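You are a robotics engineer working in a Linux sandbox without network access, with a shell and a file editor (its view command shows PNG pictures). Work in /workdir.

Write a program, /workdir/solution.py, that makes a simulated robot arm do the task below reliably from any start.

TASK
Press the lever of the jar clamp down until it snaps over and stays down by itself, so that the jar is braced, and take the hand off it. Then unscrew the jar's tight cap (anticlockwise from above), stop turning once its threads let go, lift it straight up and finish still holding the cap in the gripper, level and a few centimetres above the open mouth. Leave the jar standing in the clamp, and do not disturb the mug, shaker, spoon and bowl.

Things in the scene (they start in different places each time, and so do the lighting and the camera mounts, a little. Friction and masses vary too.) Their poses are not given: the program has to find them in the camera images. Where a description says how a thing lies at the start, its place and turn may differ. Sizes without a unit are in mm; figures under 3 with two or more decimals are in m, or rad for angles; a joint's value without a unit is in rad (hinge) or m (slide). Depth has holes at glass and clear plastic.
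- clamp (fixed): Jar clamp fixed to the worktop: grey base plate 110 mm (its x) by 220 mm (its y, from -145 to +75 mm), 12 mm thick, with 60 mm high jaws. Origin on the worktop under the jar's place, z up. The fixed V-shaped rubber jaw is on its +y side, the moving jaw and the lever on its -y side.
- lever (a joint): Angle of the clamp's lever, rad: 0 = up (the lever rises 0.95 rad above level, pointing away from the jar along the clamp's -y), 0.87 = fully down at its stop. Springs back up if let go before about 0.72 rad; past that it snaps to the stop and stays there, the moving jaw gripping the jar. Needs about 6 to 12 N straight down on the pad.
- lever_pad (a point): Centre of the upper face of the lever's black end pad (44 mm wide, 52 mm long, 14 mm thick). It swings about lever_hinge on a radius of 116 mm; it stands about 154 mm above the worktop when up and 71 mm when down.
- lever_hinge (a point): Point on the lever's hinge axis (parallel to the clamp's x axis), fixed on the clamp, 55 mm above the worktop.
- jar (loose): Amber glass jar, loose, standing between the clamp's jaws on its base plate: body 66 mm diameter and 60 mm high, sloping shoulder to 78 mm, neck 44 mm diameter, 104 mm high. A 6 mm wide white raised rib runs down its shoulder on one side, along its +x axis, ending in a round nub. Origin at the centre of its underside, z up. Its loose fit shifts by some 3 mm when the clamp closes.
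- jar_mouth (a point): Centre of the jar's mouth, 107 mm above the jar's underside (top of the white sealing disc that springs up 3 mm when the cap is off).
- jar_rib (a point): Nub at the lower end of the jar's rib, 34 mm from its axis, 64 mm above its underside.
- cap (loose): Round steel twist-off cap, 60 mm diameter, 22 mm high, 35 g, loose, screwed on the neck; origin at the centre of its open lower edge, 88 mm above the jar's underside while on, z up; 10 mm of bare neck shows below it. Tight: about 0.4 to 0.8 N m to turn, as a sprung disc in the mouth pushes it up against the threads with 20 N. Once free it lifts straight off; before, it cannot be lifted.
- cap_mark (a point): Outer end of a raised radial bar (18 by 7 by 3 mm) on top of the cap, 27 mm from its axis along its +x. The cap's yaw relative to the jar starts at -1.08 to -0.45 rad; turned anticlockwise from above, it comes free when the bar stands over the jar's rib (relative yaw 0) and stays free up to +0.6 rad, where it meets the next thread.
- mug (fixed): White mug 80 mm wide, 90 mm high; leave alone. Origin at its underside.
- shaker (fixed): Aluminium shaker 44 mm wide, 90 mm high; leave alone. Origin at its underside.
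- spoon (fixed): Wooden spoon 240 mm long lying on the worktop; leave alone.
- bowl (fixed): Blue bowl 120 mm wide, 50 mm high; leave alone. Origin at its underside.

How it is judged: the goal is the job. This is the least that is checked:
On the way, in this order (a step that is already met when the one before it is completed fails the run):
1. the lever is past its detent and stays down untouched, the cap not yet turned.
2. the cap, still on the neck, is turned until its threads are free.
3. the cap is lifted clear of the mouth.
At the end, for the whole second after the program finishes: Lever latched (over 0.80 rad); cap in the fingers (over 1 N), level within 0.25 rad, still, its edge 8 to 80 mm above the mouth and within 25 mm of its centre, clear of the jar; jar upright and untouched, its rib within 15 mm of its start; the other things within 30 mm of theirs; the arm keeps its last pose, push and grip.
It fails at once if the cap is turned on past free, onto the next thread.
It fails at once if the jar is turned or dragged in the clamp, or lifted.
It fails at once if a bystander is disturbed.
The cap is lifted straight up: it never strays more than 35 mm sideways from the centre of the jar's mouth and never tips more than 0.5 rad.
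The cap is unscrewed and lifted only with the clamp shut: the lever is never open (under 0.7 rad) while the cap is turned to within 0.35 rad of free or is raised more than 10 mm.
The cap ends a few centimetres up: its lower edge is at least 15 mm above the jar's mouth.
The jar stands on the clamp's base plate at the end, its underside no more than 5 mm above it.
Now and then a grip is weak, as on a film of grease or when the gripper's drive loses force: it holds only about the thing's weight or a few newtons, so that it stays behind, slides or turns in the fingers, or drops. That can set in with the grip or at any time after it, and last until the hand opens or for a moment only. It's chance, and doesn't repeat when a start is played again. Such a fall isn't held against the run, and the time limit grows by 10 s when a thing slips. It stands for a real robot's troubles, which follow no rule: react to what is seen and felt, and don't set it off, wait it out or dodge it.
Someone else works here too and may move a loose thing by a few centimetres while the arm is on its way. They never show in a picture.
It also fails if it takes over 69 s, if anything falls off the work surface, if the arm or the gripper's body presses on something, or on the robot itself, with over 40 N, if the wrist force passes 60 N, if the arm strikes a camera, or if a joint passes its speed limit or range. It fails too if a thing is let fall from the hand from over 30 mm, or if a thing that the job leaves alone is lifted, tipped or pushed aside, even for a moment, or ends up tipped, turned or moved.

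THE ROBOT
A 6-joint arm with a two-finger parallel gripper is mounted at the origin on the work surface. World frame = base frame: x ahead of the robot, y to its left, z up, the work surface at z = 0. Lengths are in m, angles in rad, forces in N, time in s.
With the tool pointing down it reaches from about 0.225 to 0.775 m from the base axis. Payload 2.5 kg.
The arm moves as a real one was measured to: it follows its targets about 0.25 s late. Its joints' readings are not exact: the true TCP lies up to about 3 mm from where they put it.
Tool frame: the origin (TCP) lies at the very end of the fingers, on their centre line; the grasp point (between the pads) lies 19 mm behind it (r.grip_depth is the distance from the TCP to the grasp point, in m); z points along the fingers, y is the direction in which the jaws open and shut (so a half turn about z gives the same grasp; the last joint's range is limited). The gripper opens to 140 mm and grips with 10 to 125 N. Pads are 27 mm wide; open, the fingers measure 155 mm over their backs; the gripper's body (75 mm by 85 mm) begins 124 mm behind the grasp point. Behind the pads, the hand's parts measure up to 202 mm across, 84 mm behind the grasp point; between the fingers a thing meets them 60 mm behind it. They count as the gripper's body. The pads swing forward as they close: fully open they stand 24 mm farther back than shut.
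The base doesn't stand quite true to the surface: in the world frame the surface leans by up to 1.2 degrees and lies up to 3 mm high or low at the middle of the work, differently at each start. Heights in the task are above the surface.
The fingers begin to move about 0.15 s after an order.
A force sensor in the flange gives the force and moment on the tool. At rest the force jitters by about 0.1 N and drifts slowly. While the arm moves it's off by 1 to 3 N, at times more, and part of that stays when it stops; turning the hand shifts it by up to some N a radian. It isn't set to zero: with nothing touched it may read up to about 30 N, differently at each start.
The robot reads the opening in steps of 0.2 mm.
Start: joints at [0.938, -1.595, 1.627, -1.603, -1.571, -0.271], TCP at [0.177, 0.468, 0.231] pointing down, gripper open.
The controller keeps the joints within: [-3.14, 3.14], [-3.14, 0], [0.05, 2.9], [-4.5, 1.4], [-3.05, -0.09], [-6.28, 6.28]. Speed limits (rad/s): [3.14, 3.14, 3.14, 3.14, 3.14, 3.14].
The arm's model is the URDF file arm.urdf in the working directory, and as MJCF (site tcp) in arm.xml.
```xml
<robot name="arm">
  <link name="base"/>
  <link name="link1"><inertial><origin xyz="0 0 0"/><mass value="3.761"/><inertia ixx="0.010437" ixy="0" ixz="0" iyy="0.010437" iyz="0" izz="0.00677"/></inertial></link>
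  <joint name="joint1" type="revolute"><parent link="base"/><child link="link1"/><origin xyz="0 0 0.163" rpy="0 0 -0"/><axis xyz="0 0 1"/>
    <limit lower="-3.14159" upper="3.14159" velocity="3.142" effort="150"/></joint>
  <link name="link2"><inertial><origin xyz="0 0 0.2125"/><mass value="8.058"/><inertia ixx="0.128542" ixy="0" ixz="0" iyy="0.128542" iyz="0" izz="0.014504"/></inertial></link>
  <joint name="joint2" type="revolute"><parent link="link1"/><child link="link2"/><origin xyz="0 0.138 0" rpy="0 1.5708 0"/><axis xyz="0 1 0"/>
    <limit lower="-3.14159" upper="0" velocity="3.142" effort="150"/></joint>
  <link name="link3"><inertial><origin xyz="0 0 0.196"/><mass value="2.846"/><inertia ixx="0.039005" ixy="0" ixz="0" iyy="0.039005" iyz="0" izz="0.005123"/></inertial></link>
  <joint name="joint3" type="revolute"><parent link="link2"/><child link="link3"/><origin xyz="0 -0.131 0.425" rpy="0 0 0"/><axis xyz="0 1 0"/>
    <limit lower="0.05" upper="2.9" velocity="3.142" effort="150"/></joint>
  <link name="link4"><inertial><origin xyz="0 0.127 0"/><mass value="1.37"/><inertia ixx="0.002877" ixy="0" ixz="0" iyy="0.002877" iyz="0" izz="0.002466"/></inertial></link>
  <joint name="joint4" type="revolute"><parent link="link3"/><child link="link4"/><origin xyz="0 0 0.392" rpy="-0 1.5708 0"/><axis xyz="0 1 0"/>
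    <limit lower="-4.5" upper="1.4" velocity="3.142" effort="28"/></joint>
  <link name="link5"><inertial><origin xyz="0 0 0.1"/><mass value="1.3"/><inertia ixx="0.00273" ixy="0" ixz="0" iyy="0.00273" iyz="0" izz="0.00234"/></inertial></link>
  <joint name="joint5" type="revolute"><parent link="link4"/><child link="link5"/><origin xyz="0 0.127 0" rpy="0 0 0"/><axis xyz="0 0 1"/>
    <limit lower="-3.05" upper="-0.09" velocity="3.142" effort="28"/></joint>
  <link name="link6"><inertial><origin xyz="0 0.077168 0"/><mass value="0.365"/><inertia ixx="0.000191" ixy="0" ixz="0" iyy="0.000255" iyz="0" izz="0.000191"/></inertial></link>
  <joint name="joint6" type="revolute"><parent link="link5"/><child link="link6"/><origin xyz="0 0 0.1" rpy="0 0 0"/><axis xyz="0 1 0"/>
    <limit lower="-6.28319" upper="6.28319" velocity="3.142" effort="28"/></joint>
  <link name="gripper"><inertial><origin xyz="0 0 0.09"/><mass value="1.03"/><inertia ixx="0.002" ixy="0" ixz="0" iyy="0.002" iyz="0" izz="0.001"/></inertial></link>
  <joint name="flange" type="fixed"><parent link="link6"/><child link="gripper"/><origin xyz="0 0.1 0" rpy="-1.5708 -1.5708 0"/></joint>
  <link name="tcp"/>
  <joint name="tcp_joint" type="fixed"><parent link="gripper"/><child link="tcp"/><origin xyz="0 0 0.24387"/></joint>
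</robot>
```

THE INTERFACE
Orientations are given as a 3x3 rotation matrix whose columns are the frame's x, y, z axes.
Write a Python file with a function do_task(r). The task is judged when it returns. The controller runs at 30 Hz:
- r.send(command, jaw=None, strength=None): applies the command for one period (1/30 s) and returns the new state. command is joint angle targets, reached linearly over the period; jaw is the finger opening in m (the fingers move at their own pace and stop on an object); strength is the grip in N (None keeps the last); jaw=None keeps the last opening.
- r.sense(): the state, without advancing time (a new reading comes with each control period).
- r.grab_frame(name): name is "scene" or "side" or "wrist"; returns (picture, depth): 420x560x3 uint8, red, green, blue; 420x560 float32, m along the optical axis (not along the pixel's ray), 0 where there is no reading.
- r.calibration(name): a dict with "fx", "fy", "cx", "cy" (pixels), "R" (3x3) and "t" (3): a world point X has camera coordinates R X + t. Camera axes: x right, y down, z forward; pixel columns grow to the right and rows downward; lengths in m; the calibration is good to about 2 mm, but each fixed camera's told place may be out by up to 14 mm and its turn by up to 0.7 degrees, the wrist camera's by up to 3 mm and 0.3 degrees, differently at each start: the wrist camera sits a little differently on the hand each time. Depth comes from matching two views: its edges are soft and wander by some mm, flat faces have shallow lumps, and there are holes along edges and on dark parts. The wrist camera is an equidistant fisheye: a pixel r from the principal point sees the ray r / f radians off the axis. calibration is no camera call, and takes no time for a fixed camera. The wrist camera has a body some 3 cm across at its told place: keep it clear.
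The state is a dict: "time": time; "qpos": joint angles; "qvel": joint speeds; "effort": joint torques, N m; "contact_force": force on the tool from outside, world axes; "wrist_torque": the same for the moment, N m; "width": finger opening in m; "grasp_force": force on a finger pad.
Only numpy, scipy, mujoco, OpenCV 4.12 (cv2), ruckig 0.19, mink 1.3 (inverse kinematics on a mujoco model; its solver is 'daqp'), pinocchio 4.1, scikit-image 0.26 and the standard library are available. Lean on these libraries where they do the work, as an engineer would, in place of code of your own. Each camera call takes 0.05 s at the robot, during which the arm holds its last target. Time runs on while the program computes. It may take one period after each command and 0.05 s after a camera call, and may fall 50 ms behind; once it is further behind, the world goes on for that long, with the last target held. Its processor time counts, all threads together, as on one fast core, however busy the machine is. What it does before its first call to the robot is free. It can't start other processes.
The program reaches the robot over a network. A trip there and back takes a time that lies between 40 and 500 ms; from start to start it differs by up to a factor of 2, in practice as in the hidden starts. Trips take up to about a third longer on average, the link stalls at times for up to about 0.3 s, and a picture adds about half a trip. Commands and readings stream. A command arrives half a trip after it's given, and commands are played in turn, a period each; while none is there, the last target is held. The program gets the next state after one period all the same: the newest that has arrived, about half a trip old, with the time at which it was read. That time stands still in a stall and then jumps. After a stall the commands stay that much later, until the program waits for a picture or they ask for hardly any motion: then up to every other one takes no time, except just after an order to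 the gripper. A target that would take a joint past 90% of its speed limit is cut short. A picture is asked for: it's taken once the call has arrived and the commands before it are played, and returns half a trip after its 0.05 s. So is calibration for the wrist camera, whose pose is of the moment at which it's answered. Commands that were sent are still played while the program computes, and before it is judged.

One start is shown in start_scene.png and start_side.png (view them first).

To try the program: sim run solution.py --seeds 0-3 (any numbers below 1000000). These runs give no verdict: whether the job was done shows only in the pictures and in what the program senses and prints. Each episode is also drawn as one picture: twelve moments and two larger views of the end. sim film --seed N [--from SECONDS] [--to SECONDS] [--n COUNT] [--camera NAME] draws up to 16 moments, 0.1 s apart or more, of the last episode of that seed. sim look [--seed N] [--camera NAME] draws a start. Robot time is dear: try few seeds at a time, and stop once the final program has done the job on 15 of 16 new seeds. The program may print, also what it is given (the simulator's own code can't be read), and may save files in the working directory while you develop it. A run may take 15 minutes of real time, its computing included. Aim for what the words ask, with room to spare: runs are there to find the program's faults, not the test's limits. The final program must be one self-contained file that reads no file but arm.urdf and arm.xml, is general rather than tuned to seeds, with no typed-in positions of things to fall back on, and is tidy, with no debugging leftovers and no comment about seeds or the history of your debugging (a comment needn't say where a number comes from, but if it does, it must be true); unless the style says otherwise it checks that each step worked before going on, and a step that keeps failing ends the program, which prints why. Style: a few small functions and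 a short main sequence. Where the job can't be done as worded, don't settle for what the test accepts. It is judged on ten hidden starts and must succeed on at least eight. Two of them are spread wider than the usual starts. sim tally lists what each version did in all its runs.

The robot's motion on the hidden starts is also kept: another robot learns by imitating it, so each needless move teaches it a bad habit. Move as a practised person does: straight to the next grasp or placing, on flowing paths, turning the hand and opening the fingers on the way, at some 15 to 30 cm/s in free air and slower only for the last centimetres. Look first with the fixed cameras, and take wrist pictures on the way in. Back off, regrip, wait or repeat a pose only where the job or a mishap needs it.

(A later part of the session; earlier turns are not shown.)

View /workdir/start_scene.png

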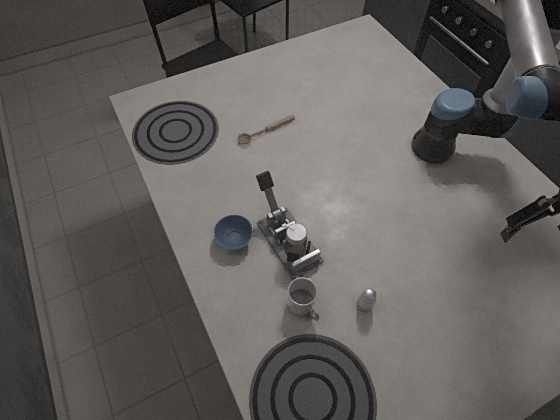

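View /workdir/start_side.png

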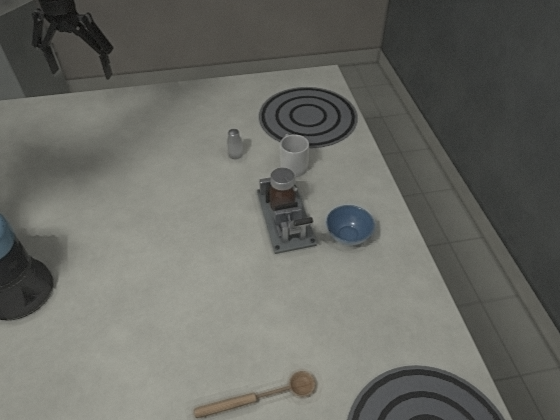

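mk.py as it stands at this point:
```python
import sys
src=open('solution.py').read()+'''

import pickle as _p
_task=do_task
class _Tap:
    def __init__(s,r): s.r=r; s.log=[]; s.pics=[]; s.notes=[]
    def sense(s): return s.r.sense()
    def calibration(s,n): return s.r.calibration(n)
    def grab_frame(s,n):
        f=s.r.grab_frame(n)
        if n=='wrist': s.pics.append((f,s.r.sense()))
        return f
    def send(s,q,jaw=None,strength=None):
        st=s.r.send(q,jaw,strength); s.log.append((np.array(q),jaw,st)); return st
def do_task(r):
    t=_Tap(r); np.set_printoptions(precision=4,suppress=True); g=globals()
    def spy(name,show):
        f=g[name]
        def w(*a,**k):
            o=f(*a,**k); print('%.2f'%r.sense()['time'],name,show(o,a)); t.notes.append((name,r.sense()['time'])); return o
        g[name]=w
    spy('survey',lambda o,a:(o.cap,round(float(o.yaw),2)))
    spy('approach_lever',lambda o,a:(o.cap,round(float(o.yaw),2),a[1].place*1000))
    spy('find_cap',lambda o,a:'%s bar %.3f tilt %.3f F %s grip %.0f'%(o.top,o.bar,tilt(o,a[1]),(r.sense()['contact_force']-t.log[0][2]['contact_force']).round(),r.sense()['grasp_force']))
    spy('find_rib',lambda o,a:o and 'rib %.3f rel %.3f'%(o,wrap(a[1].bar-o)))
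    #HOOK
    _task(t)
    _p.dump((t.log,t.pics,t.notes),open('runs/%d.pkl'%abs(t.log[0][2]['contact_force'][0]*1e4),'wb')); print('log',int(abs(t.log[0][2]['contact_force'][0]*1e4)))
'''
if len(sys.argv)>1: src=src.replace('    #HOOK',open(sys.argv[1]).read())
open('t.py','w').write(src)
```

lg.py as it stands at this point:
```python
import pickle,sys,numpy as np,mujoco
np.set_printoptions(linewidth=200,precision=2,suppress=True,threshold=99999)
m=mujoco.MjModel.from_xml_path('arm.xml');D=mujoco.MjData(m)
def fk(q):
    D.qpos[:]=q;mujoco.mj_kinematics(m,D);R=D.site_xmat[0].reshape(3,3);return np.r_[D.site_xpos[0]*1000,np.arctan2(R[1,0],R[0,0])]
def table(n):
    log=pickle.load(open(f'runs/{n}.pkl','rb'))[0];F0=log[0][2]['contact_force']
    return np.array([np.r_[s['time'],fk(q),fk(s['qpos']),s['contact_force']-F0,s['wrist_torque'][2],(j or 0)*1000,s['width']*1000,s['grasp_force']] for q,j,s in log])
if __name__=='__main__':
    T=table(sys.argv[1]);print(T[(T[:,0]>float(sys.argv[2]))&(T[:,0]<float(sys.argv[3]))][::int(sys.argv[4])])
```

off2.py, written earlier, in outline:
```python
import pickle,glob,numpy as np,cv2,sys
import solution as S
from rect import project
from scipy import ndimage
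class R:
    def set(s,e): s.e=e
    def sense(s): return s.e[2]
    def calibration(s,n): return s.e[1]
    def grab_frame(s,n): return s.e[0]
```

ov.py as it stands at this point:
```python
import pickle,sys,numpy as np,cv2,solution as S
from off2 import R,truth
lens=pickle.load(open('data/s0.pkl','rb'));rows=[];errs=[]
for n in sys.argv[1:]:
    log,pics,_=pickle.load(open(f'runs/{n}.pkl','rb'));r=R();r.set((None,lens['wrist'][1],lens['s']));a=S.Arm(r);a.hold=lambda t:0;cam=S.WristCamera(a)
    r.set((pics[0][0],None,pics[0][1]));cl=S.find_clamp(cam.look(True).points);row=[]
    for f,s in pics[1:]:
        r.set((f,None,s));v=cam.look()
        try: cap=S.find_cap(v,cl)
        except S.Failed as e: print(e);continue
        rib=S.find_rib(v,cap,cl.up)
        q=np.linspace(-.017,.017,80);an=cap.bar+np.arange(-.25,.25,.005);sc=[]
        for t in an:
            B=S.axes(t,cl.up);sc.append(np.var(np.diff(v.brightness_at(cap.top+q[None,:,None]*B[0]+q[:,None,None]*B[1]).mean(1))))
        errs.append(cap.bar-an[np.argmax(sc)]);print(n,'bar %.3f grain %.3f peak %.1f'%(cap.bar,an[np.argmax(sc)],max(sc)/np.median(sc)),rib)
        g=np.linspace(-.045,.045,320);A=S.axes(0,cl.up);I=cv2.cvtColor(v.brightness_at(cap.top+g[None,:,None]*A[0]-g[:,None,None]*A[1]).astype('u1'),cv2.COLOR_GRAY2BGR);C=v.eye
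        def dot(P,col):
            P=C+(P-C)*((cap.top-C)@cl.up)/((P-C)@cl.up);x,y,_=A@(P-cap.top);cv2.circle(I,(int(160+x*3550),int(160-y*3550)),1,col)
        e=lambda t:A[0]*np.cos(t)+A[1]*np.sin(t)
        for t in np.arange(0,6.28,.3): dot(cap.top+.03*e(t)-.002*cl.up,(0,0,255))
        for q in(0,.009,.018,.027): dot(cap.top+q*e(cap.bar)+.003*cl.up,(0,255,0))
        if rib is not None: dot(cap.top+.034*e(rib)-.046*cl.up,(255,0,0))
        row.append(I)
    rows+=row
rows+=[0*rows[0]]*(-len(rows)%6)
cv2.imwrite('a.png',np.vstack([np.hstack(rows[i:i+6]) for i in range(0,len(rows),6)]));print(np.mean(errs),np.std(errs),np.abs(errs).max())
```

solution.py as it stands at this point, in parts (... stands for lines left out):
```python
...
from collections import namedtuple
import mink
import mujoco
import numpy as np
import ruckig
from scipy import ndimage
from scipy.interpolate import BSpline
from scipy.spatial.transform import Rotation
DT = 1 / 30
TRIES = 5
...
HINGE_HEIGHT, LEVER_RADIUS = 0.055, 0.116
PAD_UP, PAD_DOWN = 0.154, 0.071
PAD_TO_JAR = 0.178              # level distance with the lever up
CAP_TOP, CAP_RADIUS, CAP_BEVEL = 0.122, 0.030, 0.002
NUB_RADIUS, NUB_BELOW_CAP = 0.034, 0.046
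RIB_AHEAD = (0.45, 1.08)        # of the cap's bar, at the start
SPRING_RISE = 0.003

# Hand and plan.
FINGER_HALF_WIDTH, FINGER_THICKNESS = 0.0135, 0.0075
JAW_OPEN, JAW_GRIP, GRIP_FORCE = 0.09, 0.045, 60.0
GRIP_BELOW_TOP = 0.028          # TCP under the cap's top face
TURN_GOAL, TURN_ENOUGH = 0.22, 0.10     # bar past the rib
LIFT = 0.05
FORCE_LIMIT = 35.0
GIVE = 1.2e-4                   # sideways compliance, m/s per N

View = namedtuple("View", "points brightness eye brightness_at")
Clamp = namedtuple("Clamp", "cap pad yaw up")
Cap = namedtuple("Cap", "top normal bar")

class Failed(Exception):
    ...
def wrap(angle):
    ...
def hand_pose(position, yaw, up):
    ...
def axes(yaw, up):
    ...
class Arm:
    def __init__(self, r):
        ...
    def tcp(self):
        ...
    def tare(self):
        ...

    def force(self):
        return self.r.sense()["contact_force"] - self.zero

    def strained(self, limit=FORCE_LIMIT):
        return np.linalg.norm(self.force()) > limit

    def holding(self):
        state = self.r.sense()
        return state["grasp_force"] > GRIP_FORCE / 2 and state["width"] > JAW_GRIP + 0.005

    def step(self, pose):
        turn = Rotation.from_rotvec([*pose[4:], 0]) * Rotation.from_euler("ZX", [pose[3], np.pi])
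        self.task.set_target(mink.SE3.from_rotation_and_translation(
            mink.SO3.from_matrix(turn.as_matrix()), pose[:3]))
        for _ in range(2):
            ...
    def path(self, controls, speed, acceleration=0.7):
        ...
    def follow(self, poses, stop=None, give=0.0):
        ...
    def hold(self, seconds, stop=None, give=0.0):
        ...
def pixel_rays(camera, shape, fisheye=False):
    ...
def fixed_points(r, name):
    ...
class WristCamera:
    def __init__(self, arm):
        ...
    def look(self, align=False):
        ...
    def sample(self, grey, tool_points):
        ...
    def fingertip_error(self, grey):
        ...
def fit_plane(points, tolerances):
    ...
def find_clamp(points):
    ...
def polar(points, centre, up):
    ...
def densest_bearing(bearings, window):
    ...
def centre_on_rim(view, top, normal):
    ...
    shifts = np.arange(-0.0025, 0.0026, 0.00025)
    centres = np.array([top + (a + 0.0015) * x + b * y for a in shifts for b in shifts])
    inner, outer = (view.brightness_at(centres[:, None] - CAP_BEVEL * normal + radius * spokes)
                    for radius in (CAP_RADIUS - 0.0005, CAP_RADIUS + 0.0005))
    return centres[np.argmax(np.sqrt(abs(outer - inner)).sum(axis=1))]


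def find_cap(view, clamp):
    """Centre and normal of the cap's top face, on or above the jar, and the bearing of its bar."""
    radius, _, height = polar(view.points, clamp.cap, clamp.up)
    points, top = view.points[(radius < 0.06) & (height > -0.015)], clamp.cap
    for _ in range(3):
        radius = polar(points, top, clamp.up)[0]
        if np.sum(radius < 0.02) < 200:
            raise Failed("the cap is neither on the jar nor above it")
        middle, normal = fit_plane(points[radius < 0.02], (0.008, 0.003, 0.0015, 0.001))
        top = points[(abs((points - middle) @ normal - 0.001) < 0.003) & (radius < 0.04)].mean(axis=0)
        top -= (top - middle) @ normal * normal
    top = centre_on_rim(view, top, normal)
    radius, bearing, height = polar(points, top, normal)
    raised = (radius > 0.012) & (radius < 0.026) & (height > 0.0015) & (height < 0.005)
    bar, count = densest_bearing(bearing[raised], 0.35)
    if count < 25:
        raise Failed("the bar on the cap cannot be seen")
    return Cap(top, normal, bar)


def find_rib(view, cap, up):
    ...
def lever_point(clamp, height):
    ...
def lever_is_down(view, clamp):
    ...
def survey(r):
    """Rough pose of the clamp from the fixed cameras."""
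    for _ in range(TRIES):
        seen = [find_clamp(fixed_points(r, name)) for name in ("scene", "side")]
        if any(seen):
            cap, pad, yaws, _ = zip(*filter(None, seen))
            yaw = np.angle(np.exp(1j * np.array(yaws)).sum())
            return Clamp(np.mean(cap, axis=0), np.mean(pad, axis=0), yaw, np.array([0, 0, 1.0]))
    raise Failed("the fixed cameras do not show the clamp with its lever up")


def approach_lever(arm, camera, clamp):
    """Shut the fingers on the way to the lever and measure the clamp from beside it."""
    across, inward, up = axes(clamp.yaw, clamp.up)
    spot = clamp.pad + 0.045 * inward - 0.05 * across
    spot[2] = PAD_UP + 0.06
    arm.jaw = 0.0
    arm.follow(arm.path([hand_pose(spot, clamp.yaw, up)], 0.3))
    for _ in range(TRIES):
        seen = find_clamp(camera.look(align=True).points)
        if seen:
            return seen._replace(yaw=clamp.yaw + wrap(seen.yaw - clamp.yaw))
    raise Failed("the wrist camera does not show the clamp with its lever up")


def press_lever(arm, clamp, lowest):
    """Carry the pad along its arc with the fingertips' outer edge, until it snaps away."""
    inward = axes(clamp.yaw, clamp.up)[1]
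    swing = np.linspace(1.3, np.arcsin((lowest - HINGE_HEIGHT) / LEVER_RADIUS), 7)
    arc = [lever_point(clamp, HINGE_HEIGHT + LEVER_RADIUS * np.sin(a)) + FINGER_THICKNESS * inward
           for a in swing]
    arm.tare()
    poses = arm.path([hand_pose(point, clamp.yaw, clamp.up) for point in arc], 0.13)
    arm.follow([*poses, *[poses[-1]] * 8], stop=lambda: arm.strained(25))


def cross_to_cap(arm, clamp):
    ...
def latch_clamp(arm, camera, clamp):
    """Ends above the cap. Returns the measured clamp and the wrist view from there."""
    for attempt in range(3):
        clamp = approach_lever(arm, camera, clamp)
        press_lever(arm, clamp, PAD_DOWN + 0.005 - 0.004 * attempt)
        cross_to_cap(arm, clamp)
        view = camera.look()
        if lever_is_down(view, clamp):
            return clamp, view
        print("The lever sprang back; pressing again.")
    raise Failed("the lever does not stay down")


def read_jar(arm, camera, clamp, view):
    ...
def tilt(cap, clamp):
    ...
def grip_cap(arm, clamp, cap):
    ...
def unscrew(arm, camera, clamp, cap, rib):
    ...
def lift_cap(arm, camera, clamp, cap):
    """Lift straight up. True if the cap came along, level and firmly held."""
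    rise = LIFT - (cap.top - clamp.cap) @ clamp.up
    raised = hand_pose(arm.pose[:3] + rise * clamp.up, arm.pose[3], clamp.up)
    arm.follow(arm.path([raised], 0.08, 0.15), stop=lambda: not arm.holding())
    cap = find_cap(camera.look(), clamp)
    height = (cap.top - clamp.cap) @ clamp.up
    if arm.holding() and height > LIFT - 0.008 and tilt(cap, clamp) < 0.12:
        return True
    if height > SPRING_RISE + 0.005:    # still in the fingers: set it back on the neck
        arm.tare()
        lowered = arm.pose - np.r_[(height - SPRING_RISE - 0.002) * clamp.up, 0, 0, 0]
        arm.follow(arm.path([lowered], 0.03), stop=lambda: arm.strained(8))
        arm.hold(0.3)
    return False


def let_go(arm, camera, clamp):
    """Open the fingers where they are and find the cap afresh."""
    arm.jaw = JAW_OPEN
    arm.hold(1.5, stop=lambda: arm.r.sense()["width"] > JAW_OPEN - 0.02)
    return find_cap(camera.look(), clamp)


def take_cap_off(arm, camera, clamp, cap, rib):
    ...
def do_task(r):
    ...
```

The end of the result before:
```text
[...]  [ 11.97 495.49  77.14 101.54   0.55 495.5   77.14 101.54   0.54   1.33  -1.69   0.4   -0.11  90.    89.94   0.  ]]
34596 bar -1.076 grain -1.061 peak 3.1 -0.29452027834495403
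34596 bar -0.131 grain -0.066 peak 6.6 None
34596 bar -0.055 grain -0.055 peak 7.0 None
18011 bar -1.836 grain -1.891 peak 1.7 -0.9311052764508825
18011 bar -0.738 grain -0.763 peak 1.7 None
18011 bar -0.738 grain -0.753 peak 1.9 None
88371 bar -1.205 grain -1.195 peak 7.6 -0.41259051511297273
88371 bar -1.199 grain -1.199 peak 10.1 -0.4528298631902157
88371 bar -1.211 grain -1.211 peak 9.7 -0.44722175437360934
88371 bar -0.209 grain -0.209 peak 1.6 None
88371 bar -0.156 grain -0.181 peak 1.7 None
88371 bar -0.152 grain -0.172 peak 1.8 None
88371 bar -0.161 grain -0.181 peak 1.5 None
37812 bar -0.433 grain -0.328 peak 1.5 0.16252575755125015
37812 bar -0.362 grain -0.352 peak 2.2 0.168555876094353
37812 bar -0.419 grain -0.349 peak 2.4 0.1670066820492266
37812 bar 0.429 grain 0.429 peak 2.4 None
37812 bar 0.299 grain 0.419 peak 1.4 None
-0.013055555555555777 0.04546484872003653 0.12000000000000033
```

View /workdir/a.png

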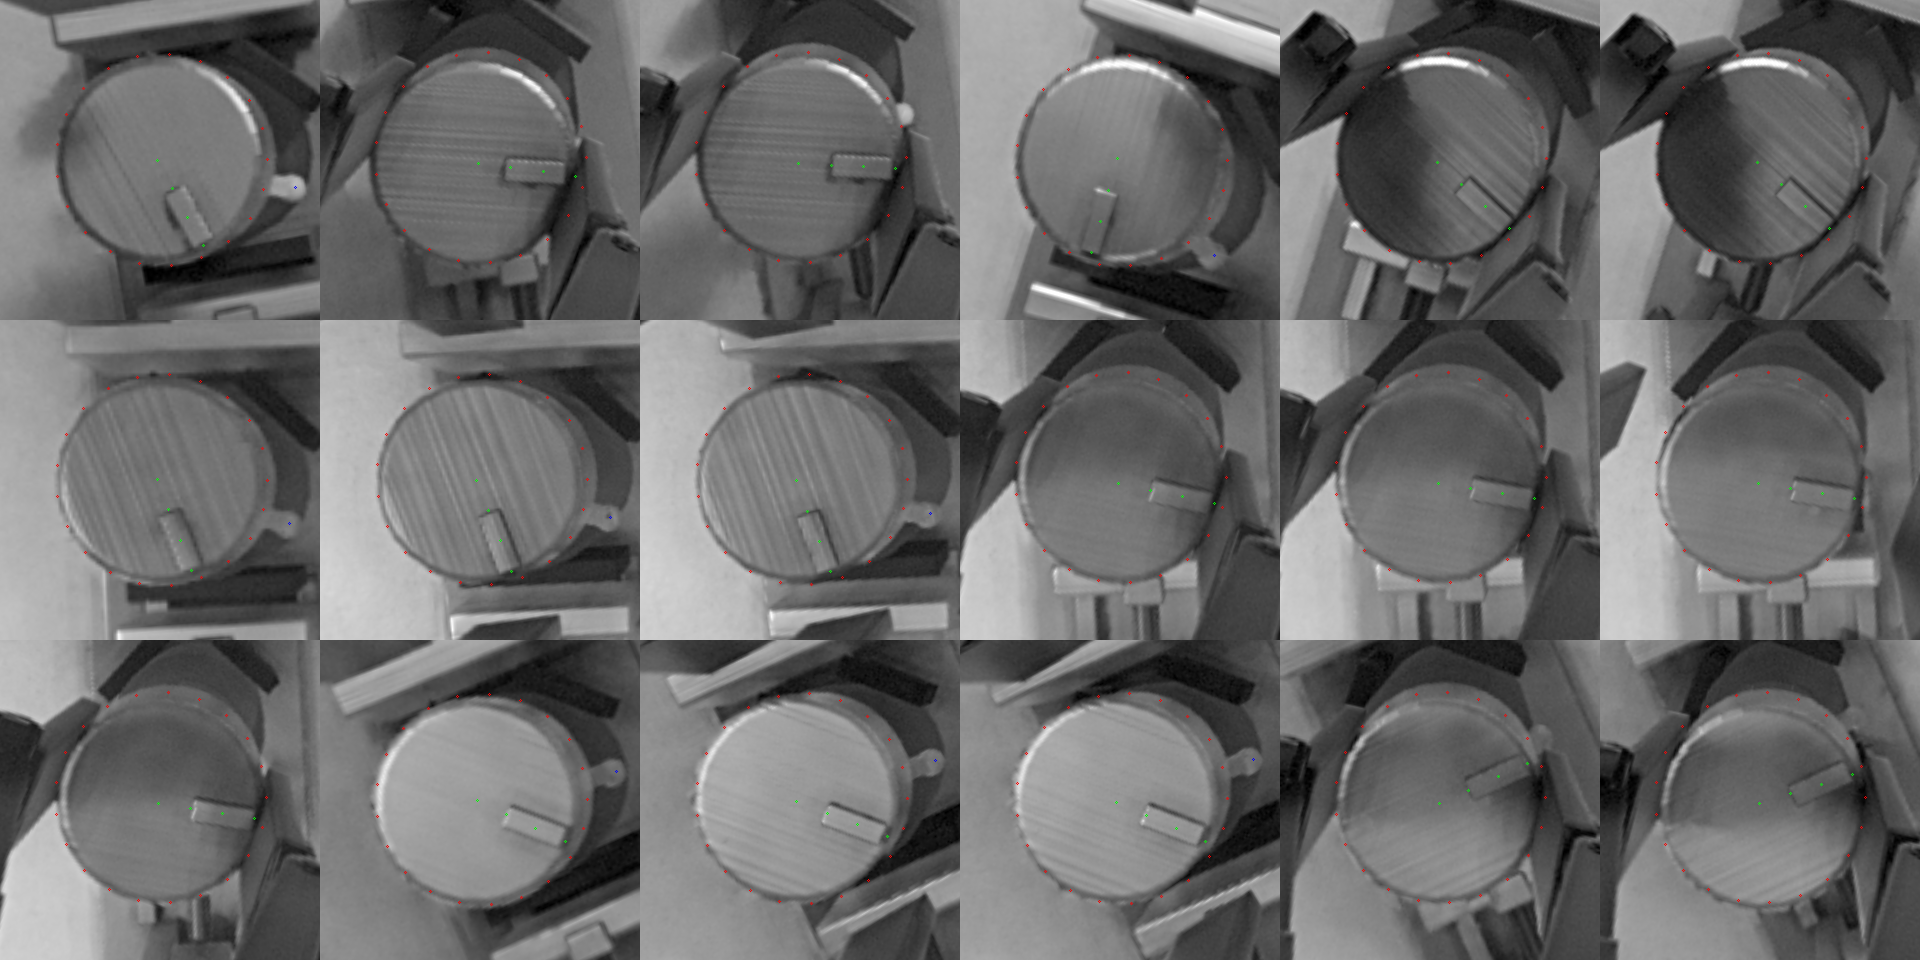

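```bash
cd /workdir; python - <<'E'
s=open('solution.py').read()
s=s.replace('''def find_cap(view, clamp):''','''def align_with_grain(view, top, normal, bar):
    """Refine the bar's bearing: its edges and the steel's brushing all run along it."""
    along, across = np.meshgrid(np.linspace(-0.02, 0.024, 45), np.linspace(-0.013, 0.013, 53))
    strip = np.dstack([along, across, 0 * along])

    def stripes(bearing):
        profile = view.brightness_at(top + strip @ axes(bearing, normal)).mean(axis=1)
        return np.var(np.diff(profile, 2))

    return max(bar + np.linspace(-0.18, 0.18, 25), key=stripes)


def find_cap(view, clamp):''')
s=s.replace('return Cap(top, normal, bar)','return Cap(top, normal, align_with_grain(view, top, normal, bar))')
s=s.replace('TRIES = 5','TRIES, GRIP_TRIES = 3, 10').replace('range(3):\n        clamp','range(TRIES):\n        clamp').replace('range(3):\n        cap =','range(TRIES):\n        cap =')
s=s.replace('''range(TRIES):
        if (grip''','''range(GRIP_TRIES):
        if (grip''')
s=s.replace('FORCE_LIMIT = 35.0','FORCE_LIMIT = 45.0').replace('strained(25)','strained(20)')
s=s.replace('''    def holding(self):
        state = self.r.sense()
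        return state["grasp_force"] > GRIP_FORCE / 2 and state["width"] > JAW_GRIP + 0.005
''','''    def opening(self):
        return self.r.sense()["width"]

    def holding(self):
        return self.r.sense()["grasp_force"] > GRIP_FORCE / 2 and self.opening() > JAW_EMPTY
''')
s=s.replace('JAW_OPEN, JAW_GRIP, GRIP_FORCE = 0.09, 0.045, 60.0','JAW_OPEN, JAW_GRIP, JAW_EMPTY = 0.09, 0.045, 0.05\nGRIP_FORCE = 60.0')
s=s.replace('arm.r.sense()["width"] > JAW_OPEN','arm.opening() > JAW_OPEN')
s=s.replace('''    if height > SPRING_RISE + 0.005:    # still in the fingers: set it back on the neck
''','''    if height > SPRING_RISE + 0.005 and arm.opening() > JAW_EMPTY:      # set it back on the neck
''')
open('solution.py','w').write(s)
E
python ov.py 34596 18011 88371 37812; python off2.py | cut -c1-42
cat > h1.py <<'E'
    # faults: short first press, cap dropped from full height, then a reported weak grip in mid-lift
    pl=g['press_lever']; n={'p':0,'l':0}
    def press(arm,clamp,low):
        n['p']+=1; pl(arm,clamp,low+(.035 if n['p']==1 else 0))
    g['press_lever']=press
    lc=g['lift_cap']
    def lift(arm,cam,clamp,cap):
        z0=arm.pose[2]; st=arm.step; ho=arm.holding; k=[0]
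        def step(p):
            if n['l']==0 and p[2]>z0+.044:
                k[0]+=1; arm.jaw=.068 if k[0]<10 else JAW_GRIP
            st(p)
        def holding():
            if n['l']==1 and (k[0] or arm.pose[2]>z0+.04): k[0]=1; return False
            return ho()
        arm.step,arm.holding=step,holding
        o=lc(arm,cam,clamp,cap); arm.step,arm.holding=st,ho
        if k[0]: print('fault',n['l']); n['l']+=1
        return o
    g['lift_cap']=lift
E
python mk.py h1.py; sim run t.py --seeds 7-9
```

```text
34596 bar -1.061 grain -1.061 peak 3.1 -0.29452027834495403
34596 bar -0.056 grain -0.066 peak 6.6 None
34596 bar -0.055 grain -0.055 peak 7.0 None
18011 bar -1.866 grain -1.891 peak 1.7 -0.9311052764508825
18011 bar -0.768 grain -0.763 peak 1.7 None
18011 bar -0.753 grain -0.753 peak 1.9 None
88371 bar -1.190 grain -1.195 peak 7.6 -0.41259051511297273
88371 bar -1.199 grain -1.199 peak 10.1 -0.4528298631902157
88371 bar -1.211 grain -1.211 peak 9.7 -0.44722175437360934
88371 bar -0.209 grain -0.209 peak 1.6 None
88371 bar -0.186 grain -0.181 peak 1.7 None
88371 bar -0.167 grain -0.172 peak 1.8 None
88371 bar -0.176 grain -0.181 peak 1.5 None
37812 bar -0.358 grain -0.328 peak 1.5 0.16252575755125015
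37812 bar -0.347 grain -0.352 peak 2.2 0.168555876094353
37812 bar -0.359 grain -0.349 peak 2.4 0.1670066820492266
37812 bar 0.414 grain 0.429 peak 2.4 None
37812 bar 0.419 grain 0.419 peak 1.5 None
-0.0005555555555557658 0.010786937688304249 0.03000000000000025
data/p0.pkl l2 [ 0.25 -0.13  0.02  1.25 -0
data/p0.pkl l3 [ 0.25 -0.13 -0.01  1.94  0
data/p1.pkl l2 [-0.18 -0.09  0.    0.83  0
data/p1.pkl l3 [0.45 0.01 0.   0.8  0.85 0
data/p2.pkl l2 [-0.28 -0.03  0.01  1.15 -0
data/p2.pkl l3 [ 0.   -0.    0.    1.91 -0
data/q-20.pkl l2 [ 0.19 -0.21  0.    1.27 
data/q-20.pkl l3 [-0.   -0.   -0.01  2.18 
data/q-20.pkl l4 [ 0.2  -0.03  0.    2.05 
data/q-20.pkl l5 [ 0.51  2.28  0.01  0.21 
data/q-20.pkl l6 [ 0.25 -0.14 -0.01 -0.5  
data/q141.pkl l2 [ 0.   -0.   -0.1   1.39 
data/q141.pkl l3 [ 0.19  0.07 -0.    2.28 
data/q141.pkl l4 [ 0.26 -0.12  0.03  2.51 
data/q141.pkl l5 [ 0.28 -0.05 -0.01  2.47 
data/q141.pkl l6 [ 0.07 -0.44 -0.01  2.04 
data/q49.pkl l2 [ 0.43 -0.37  0.    1.63 -
data/q49.pkl l3 [ 0.19 -0.21  0.    1.93 -
data/q49.pkl l4 [ 0.19 -0.21 -0.    2.4  -
data/q49.pkl l5 [ 0.44 -0.46  0.01  2.35 -
data/q49.pkl l6 [ 0.45 -0.01  0.    2.39 -
[ 0.2  -0.01 -0.    1.64 -0.16  1.58 -0.49
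 [0.2  0.53 0.02 0.79 0.53 0.94 0.6  1.32 
seed 7: stopped at 24.65 s: the force at the wrist passed 60 N (24.65 s)
  peaks (forces smoothed over 0.04 s; joint_speed as a share of its limit): {'wrist_N': 60.11, 'joint_speed': 0.25}
  printed:
    0.52 survey (array([0.5896, 0.1056, 0.1234]), -0.34)
    3.67 approach_lever (array([0.5992, 0.0978, 0.1236]), -0.33, array([  66.3328,    0.3074, -224.0103]))
    The lever sprang back; pressing again.
    9.43 approach_lever (array([0.5981, 0.1017, 0.1241]), -0.33, array([  66.3328,    0.3074, -224.0103]))
    13.78 find_cap [0.5984 0.1065 0.1251] bar -0.777 tilt 0.011 F [-1. -3.  0.] grip 0
    13.78 find_rib rib 0.128 rel -0.906
    17.52 find_cap [0.5993 0.1064 0.1264] bar 0.347 tilt 0.010 F [-4. -2. 20.] grip 60
    19.28 find_cap [0.6007 0.1053 0.1285] bar 0.316 tilt 0.016 F [ 1. -1. -1.] grip 0
    fault 0
    The cap slipped; gripping again.
    20.23 find_cap [0.6009 0.1061 0.1282] bar 0.316 tilt 0.013 F [ 0. -1. -0.] grip 0
    22.98 find_cap [0.5996 0.1046 0.1673] bar 0.318 tilt 0.026 F [-0. -1. -0.] grip 60
    Stopped: the hand met an unexpected force.
    log 20096
seed 8: ran (30.13 s, 0.05 s of it while the program computed)
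  peaks (forces smoothed over 0.04 s; joint_speed as a share of its limit): {'wrist_N': 28.76, 'joint_speed': 0.26}
  printed:
    0.47 survey (array([0.4498, 0.149 , 0.1194]), -0.04)
    3.41 approach_lever (array([0.4427, 0.1497, 0.1232]), -0.04, array([  66.5862,    0.3073, -224.0136]))
    The lever sprang back; pressing again.
    8.94 approach_lever (array([0.4408, 0.1579, 0.1235]), -0.04, array([  66.8362,   -2.9427, -224.0136]))
    13.21 find_cap [0.4396 0.1648 0.124 ] bar -1.149 tilt 0.017 F [-2.  6. -1.] grip 0
    13.21 find_rib rib -0.264 rel -0.884
    16.91 find_cap [0.4385 0.1625 0.124 ] bar -0.011 tilt 0.004 F [-3. -1. 22.] grip 60
    18.73 find_cap [0.4292 0.1677 0.1322] bar -0.031 tilt 0.405 F [-0.  1. -0.] grip 0
    fault 0
    The cap slipped; gripping again.
    19.62 find_cap [0.4272 0.1697 0.1308] bar -0.039 tilt 0.413 F [-1.  1. -0.] grip 0
    23.32 find_cap [0.4347 0.1654 0.1689] bar -0.064 tilt 0.047 F [-1.  0. -1.] grip 62
    fault 1
    The cap slipped; gripping again.
    26.02 find_cap [0.4356 0.1629 0.1272] bar -0.021 tilt 0.016 F [-1.  1.  0.] grip 0
    28.73 find_cap [0.4343 0.164  0.1724] bar 0.008 tilt 0.003 F [-1.  1. -1.] grip 61
    Done: the clamp is latched and the cap is held above the mouth.
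    log 1458
seed 9: ran (29.67 s)
  peaks (forces smoothed over 0.04 s; joint_speed as a share of its limit): {'wrist_N': 22.72, 'joint_speed': 0.25}
  printed:
    0.42 survey (array([ 0.6571, -0.0062,  0.1142]), -0.13)
    4.03 approach_lever (array([ 0.6657, -0.0199,  0.1248]), -0.15, array([  65.836 ,   -2.1893, -224.0087]))
    The lever sprang back; pressing again.
    9.64 approach_lever (array([ 0.6649, -0.0172,  0.125 ]), -0.14, array([  65.836 ,   -2.1893, -224.0087]))
    13.94 find_cap [ 0.6653 -0.0119  0.1247] bar -0.593 tilt 0.008 F [-3. -2. -1.] grip 0
    13.94 find_rib rib 0.479 rel -1.072
    17.85 find_cap [ 0.6646 -0.0117  0.1255] bar 0.700 tilt 0.008 F [-9.  4. 20.] grip 61
    19.50 find_cap [ 0.6635 -0.0119  0.1279] bar 0.722 tilt 0.015 F [ 0. -1. -0.] grip 0
    fault 0
    The cap slipped; gripping again.
    20.39 find_cap [ 0.6637 -0.0118  0.1277] bar 0.729 tilt 0.009 F [ 0. -0. -1.] grip 0
    23.10 find_cap [ 0.664  -0.0116  0.1667] bar 0.720 tilt 0.010 F [-0. -0. -0.] grip 60
    fault 1
    The cap slipped; gripping again.
    25.68 find_cap [ 0.6631 -0.0111  0.1276] bar 0.737 tilt 0.008 F [-0.  0. -0.] grip 0
    28.32 find_cap [ 0.6636 -0.0107  0.1736] bar 0.741 tilt 0.010 F [-0. -0. -1.] grip 60
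    Done: the clamp is latched and the cap is held above the mouth.
    log 37804
seed 7 drawn, picture: /workdir/pics/film_19_7.png
seed 8 drawn, picture: /workdir/pics/film_19_8.png
seed 9 drawn, picture: /workdir/pics/film_19_9.png
3 run
```

```bash
cd /workdir; python lg.py 20096 22.5 25 2; python lg.py 1458 19.6 25.3 4
cat > tips.py <<'E'
import pickle,glob,numpy as np,cv2,solution as S
from off2 import R
lens=pickle.load(open('data/s0.pkl','rb'));ims=[]
for f in sorted(glob.glob('runs/*')):
    log,pics,_=pickle.load(open(f,'rb'));r=R();r.set((None,lens['wrist'][1],lens['s']));a=S.Arm(r);cam=S.WristCamera(a)
    for fr,s in pics:
        if s['width']>.005: continue
        g=fr[0].mean(2);e=cam.fingertip_error(g);o=np.linspace(-.016,.016,256);x,y=np.meshgrid(-o+.0135,o,indexing='ij')
        I=cv2.cvtColor(np.clip(cam.sample(g,np.dstack([x,y,0*x]))*1.4,0,255).astype('u1'),cv2.COLOR_GRAY2BGR)
        cv2.circle(I,(int(128+e[1]*8000),int(128-e[0]*8000)),2,(0,0,255));cv2.putText(I,f[5:-4],(3,15),0,.5,(0,255,0));ims.append(I)
ims+=[0*ims[0]]*(-len(ims)%7)
cv2.imwrite('a.png',np.vstack([np.hstack(ims[i:i+7]) for i in range(0,len(ims),7)]))
E
python tips.py; sim film --seed 7 --from 22.5 --to 24.65 --n 8 --camera side
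```

View /workdir/a.png

```text
[[ 22.52 600.86 105.85 141.56   0.79 600.95 106.25 119.56   0.79   0.07  -1.48  -0.2   -0.03  45.    56.67  60.23]
 [ 22.59 600.86 105.85 141.56   0.79 600.99 106.15 123.87   0.79   0.25  -1.42   0.12  -0.04  45.    56.67  60.23]
 [ 22.63 600.86 105.85 141.56   0.79 601.   106.11 126.58   0.79   1.23  -0.77  -0.17  -0.03  45.    56.67  60.22]
 [ 22.73 600.86 105.85 141.56   0.79 601.01 106.   132.23   0.79   0.73  -1.45  -0.3   -0.04  45.    56.67  60.22]
 [ 23.02 600.87 105.86 141.37   0.79 600.9  105.87 140.45   0.79   0.17  -1.12  -0.19  -0.04  45.    56.67  60.23]
 [ 23.09 600.87 105.88 140.12   0.79 600.88 105.87 140.93   0.79   0.06  -0.79   0.11  -0.04  45.    56.67  60.23]
 [ 23.17 600.88 105.91 138.16   0.79 600.86 105.86 141.2    0.79   0.13  -0.9   -0.16  -0.04  45.    56.67  60.23]
 [ 23.24 600.89 105.94 136.16   0.79 600.87 105.86 141.33   0.79   0.3   -0.81  -0.14  -0.03  45.    56.67  60.23]
 [ 23.31 600.9  105.98 134.16   0.79 600.88 105.86 141.21   0.79   0.15  -1.09  -0.3   -0.03  45.    56.67  60.23]
 [ 23.36 600.91 106.01 132.16   0.79 600.89 105.87 140.83   0.79   0.13  -1.25  -0.43  -0.04  45.    56.67  60.23]
 [ 23.42 600.93 106.04 130.16   0.79 600.89 105.9  140.03   0.79   0.08  -0.58  -0.45  -0.04  45.    56.67  60.23]
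 [ 23.48 600.94 106.08 128.16   0.79 600.89 105.91 138.97   0.79  -0.19  -0.85  -0.43  -0.02  45.    56.67  60.23]
 [ 23.55 600.95 106.11 126.16   0.79 600.89 105.95 137.29   0.79  -0.2   -0.72  -0.2   -0.03  45.    56.67  60.23]
 [ 23.62 600.96 106.14 124.17   0.79 600.9  105.97 135.6    0.79   0.72  -1.04  -0.01  -0.05  45.    56.67  60.23]
 [ 23.69 600.97 106.18 122.17   0.79 600.91 105.99 133.56   0.79   0.5   -1.18  -0.22  -0.04  45.    56.67  60.23]
 [ 23.77 600.98 106.21 120.17   0.79 600.92 106.03 131.42   0.79   0.54  -0.62   0.2   -0.04  45.    56.67  60.23]
 [ 23.83 600.99 106.24 118.17   0.79 600.93 106.06 129.47   0.79  -0.15  -0.79   0.06  -0.04  45.    56.67  60.23]
 [ 23.9  601.   106.27 116.17   0.79 600.94 106.08 127.51   0.79   0.17  -0.74  -0.81  -0.04  45.    56.67  60.23]
 [ 23.97 601.01 106.31 114.17   0.79 600.94 106.12 125.52   0.79   0.33  -0.85  -0.46  -0.04  45.    56.67  60.23]
 [ 24.04 601.02 106.34 112.17   0.79 600.96 106.15 123.29   0.79  -0.16  -1.45  -0.5   -0.04  45.    56.67  60.23]
 [ 24.1  601.03 106.37 110.17   0.79 600.97 106.18 121.55   0.79   0.37  -1.34  -0.15  -0.04  45.    56.67  60.23]
 [ 24.17 601.04 106.41 108.17   0.79 600.98 106.22 119.55   0.79   0.51  -1.54   0.63  -0.04  45.    56.67  60.23]
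 [ 24.22 601.05 106.44 106.18   0.79 600.99 106.25 118.05   0.79   0.15  -1.1    0.49  -0.03  45.    56.67  60.23]
 [ 24.31 601.06 106.46 104.71   0.79 601.   106.29 115.29   0.79   0.66  -1.04   1.03  -0.03  45.    56.67  60.23]
 [ 24.38 601.06 106.47 104.38   0.79 601.15 106.35 113.54   0.79  -2.42  -1.25  12.75  -0.01  45.    56.67  61.26]
 [ 24.43 601.06 106.47 104.38   0.79 601.57 106.43 112.87   0.79  -4.17  -1.36  23.97   0.04  45.    56.67  62.18]
 [ 24.5  601.06 106.47 104.38   0.79 602.31 106.53 112.12   0.79  -7.64  -1.27  41.65   0.12  45.    56.67  63.59]
 [ 24.57 602.57 106.58 111.86   0.79 602.98 106.63 111.68   0.79  -8.3   -0.69  53.28   0.12  45.    56.67  64.52]]
[[ 19.65 438.79 162.01 146.02   1.07 438.79 162.01 146.02   1.07  -0.84   0.65  -0.32  -0.02  90.    89.94   0.  ]
 [ 19.79 438.72 162.07 144.64   1.07 438.8  162.01 146.03   1.07  -0.69   0.67  -0.34  -0.02  90.    89.94   0.  ]
 [ 19.93 438.42 162.28 139.14   1.07 438.82 162.   145.94   1.07  -0.53   0.7    0.02  -0.04  90.    89.94   0.  ]
 [ 20.06 438.03 162.55 131.96   1.07 438.89 161.97 144.67   1.07  -0.9    1.     0.21  -0.02  90.    89.94   0.  ]
 [ 20.19 437.63 162.83 124.75   1.06 438.77 162.07 140.68   1.07   0.05   0.54   0.39  -0.02  90.    89.94   0.  ]
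 [ 20.32 437.24 163.11 117.54   1.06 438.46 162.32 134.59   1.07  -0.45  -0.52   1.14  -0.02  90.    89.94   0.  ]
 [ 20.45 436.85 163.38 110.47   1.06 438.19 162.59 128.12   1.07  -1.78   1.49  -0.36  -0.02  90.    89.94   0.  ]
 [ 20.52 436.6  163.56 105.9    1.06 438.03 162.75 124.09   1.07  -1.53   1.1   -0.93  -0.03  90.    89.94   0.  ]
 [ 20.52 436.56 163.59 105.15   1.06 438.03 162.75 124.09   1.07  -1.53   1.1   -0.93  -0.03  90.    89.94   0.  ]
 [ 20.86 436.56 163.59 105.15   1.06 436.92 163.45 110.62   1.06  -1.17   1.31  -0.45  -0.03  90.    89.94   0.  ]
 [ 20.98 436.56 163.59 105.15   1.06 436.92 163.46 108.66   1.06  -1.45   0.39  -0.05  -0.03  45.    89.94   0.  ]
 [ 21.12 436.54 163.59 105.15   1.06 436.64 163.56 106.48   1.06  -1.73   0.87  -0.59  -0.03  45.    89.94   0.  ]
 [ 21.26 436.53 163.59 105.15   1.06 436.57 163.6  105.62   1.06  -0.94   0.7   -0.91  -0.04  45.    87.63   0.  ]
 [ 21.38 436.53 163.59 105.15   1.06 437.05 163.34 105.8    1.06   8.    -5.15  13.36  -0.11  45.    59.6    6.39]
 [ 21.5  436.56 163.57 105.38   1.06 437.42 163.33 106.34   1.06  -1.89  -0.9    9.29  -0.32  45.    56.67  59.18]
 [ 21.64 436.58 163.57 106.78   1.06 437.43 163.32 106.34   1.06  -1.85  -0.88   9.38  -0.33  45.    56.67  59.19]
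 [ 21.78 436.6  163.58 109.43   1.06 437.43 163.3  106.33   1.06  -1.76  -1.09   9.5   -0.31  45.    56.67  59.17]
 [ 21.92 436.64 163.6  113.34   1.06 437.29 163.32 106.47   1.06  -0.29  -1.51   5.28  -0.17  45.    56.67  59.48]
 [ 22.05 436.68 163.61 118.28   1.06 436.96 163.38 107.09   1.06   3.04  -0.94  -1.99   0.1   45.    56.52  60.25]
 [ 22.18 436.73 163.63 123.31   1.06 436.36 163.55 108.42   1.06   3.74   0.19 -11.04   0.29  45.    56.52  61.18]
 [ 22.32 436.77 163.65 128.34   1.06 436.77 163.49 112.25   1.06  -0.93  -0.01  -1.5   -0.09  45.    56.52  62.12]
 [ 22.45 436.82 163.66 133.37   1.07 436.78 163.6  116.45   1.06  -0.45   1.49  -1.16  -0.03  45.    56.52  62.13]
 [ 22.58 436.86 163.68 138.4    1.07 436.88 163.61 121.19   1.06  -0.62   1.46  -1.14  -0.03  45.    56.52  62.16]
 [ 22.7  436.9  163.7  142.8    1.07 436.92 163.61 125.49   1.06  -0.72   0.88  -1.59  -0.03  45.    56.52  62.14]
 [ 22.85 436.92 163.7  145.27   1.07 436.96 163.63 131.14   1.07  -0.71   0.87  -1.28  -0.03  45.    56.52  62.14]
 [ 22.98 436.92 163.7  145.27   1.07 436.99 163.63 135.8    1.07  -0.54   1.22  -0.97  -0.03  45.    56.52  62.14]
 [ 23.12 436.92 163.7  145.27   1.07 437.05 163.62 140.55   1.07  -0.33   0.82  -0.3   -0.02  45.    56.52  62.14]
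 [ 23.45 436.91 163.7  143.83   1.07 436.96 163.66 144.83   1.07  -0.58   0.36  -1.    -0.02  45.    56.52  62.14]
 [ 23.59 436.87 163.69 139.87   1.07 436.93 163.69 145.08   1.07  -0.82   0.52  -0.57  -0.02  45.    56.52  62.14]
 [ 23.72 436.84 163.67 135.87   1.07 436.94 163.7  144.34   1.07  -0.94   0.72  -0.51  -0.01  45.    56.52  62.14]
 [ 23.86 436.8  163.66 131.87   1.07 436.91 163.7  141.78   1.07  -0.8    0.45  -0.64  -0.02  45.    56.52  62.14]
 [ 23.99 436.77 163.65 127.87   1.07 436.87 163.68 138.41   1.07  -0.88  -0.03  -0.12  -0.01  45.    56.52  62.14]
 [ 24.12 436.73 163.63 123.87   1.07 436.83 163.67 134.65   1.07  -0.32   0.23   0.12  -0.01  45.    56.52  62.14]
 [ 24.27 436.69 163.62 119.87   1.07 436.8  163.65 130.48   1.07  -0.55   1.08  -0.32  -0.03  45.    56.52  62.14]
 [ 24.4  436.66 163.61 115.87   1.07 436.75 163.64 126.5    1.07  -0.8    1.1   -0.34  -0.02  45.    56.52  62.14]
 [ 24.52 436.62 163.59 111.87   1.07 436.73 163.63 123.01   1.07  -0.25   0.56   0.12  -0.02  45.    56.52  62.14]
 [ 24.64 436.59 163.58 107.87   1.07 436.69 163.62 119.26   1.07  -1.     0.59  -0.26  -0.01  45.    56.52  62.14]
 [ 24.79 436.57 163.57 105.48   1.07 436.65 163.58 114.77   1.07  -1.63  -0.11   0.02  -0.02  45.    56.52  62.17]
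 [ 24.93 436.57 163.57 105.45   1.07 437.31 163.25 111.26   1.07   4.29  -2.36   1.45   0.01  45.    56.52  62.26]
 [ 25.06 436.57 163.57 105.45   1.07 437.38 163.15 108.17   1.07   4.95  -1.96   1.41   0.01  45.    56.52  62.28]
 [ 25.19 436.57 163.57 105.45   1.07 437.46 163.15 106.84   1.07   3.5   -1.98   5.2   -0.    90.    56.52  62.55]]
picture: /workdir/pics/part_0_7.png
```

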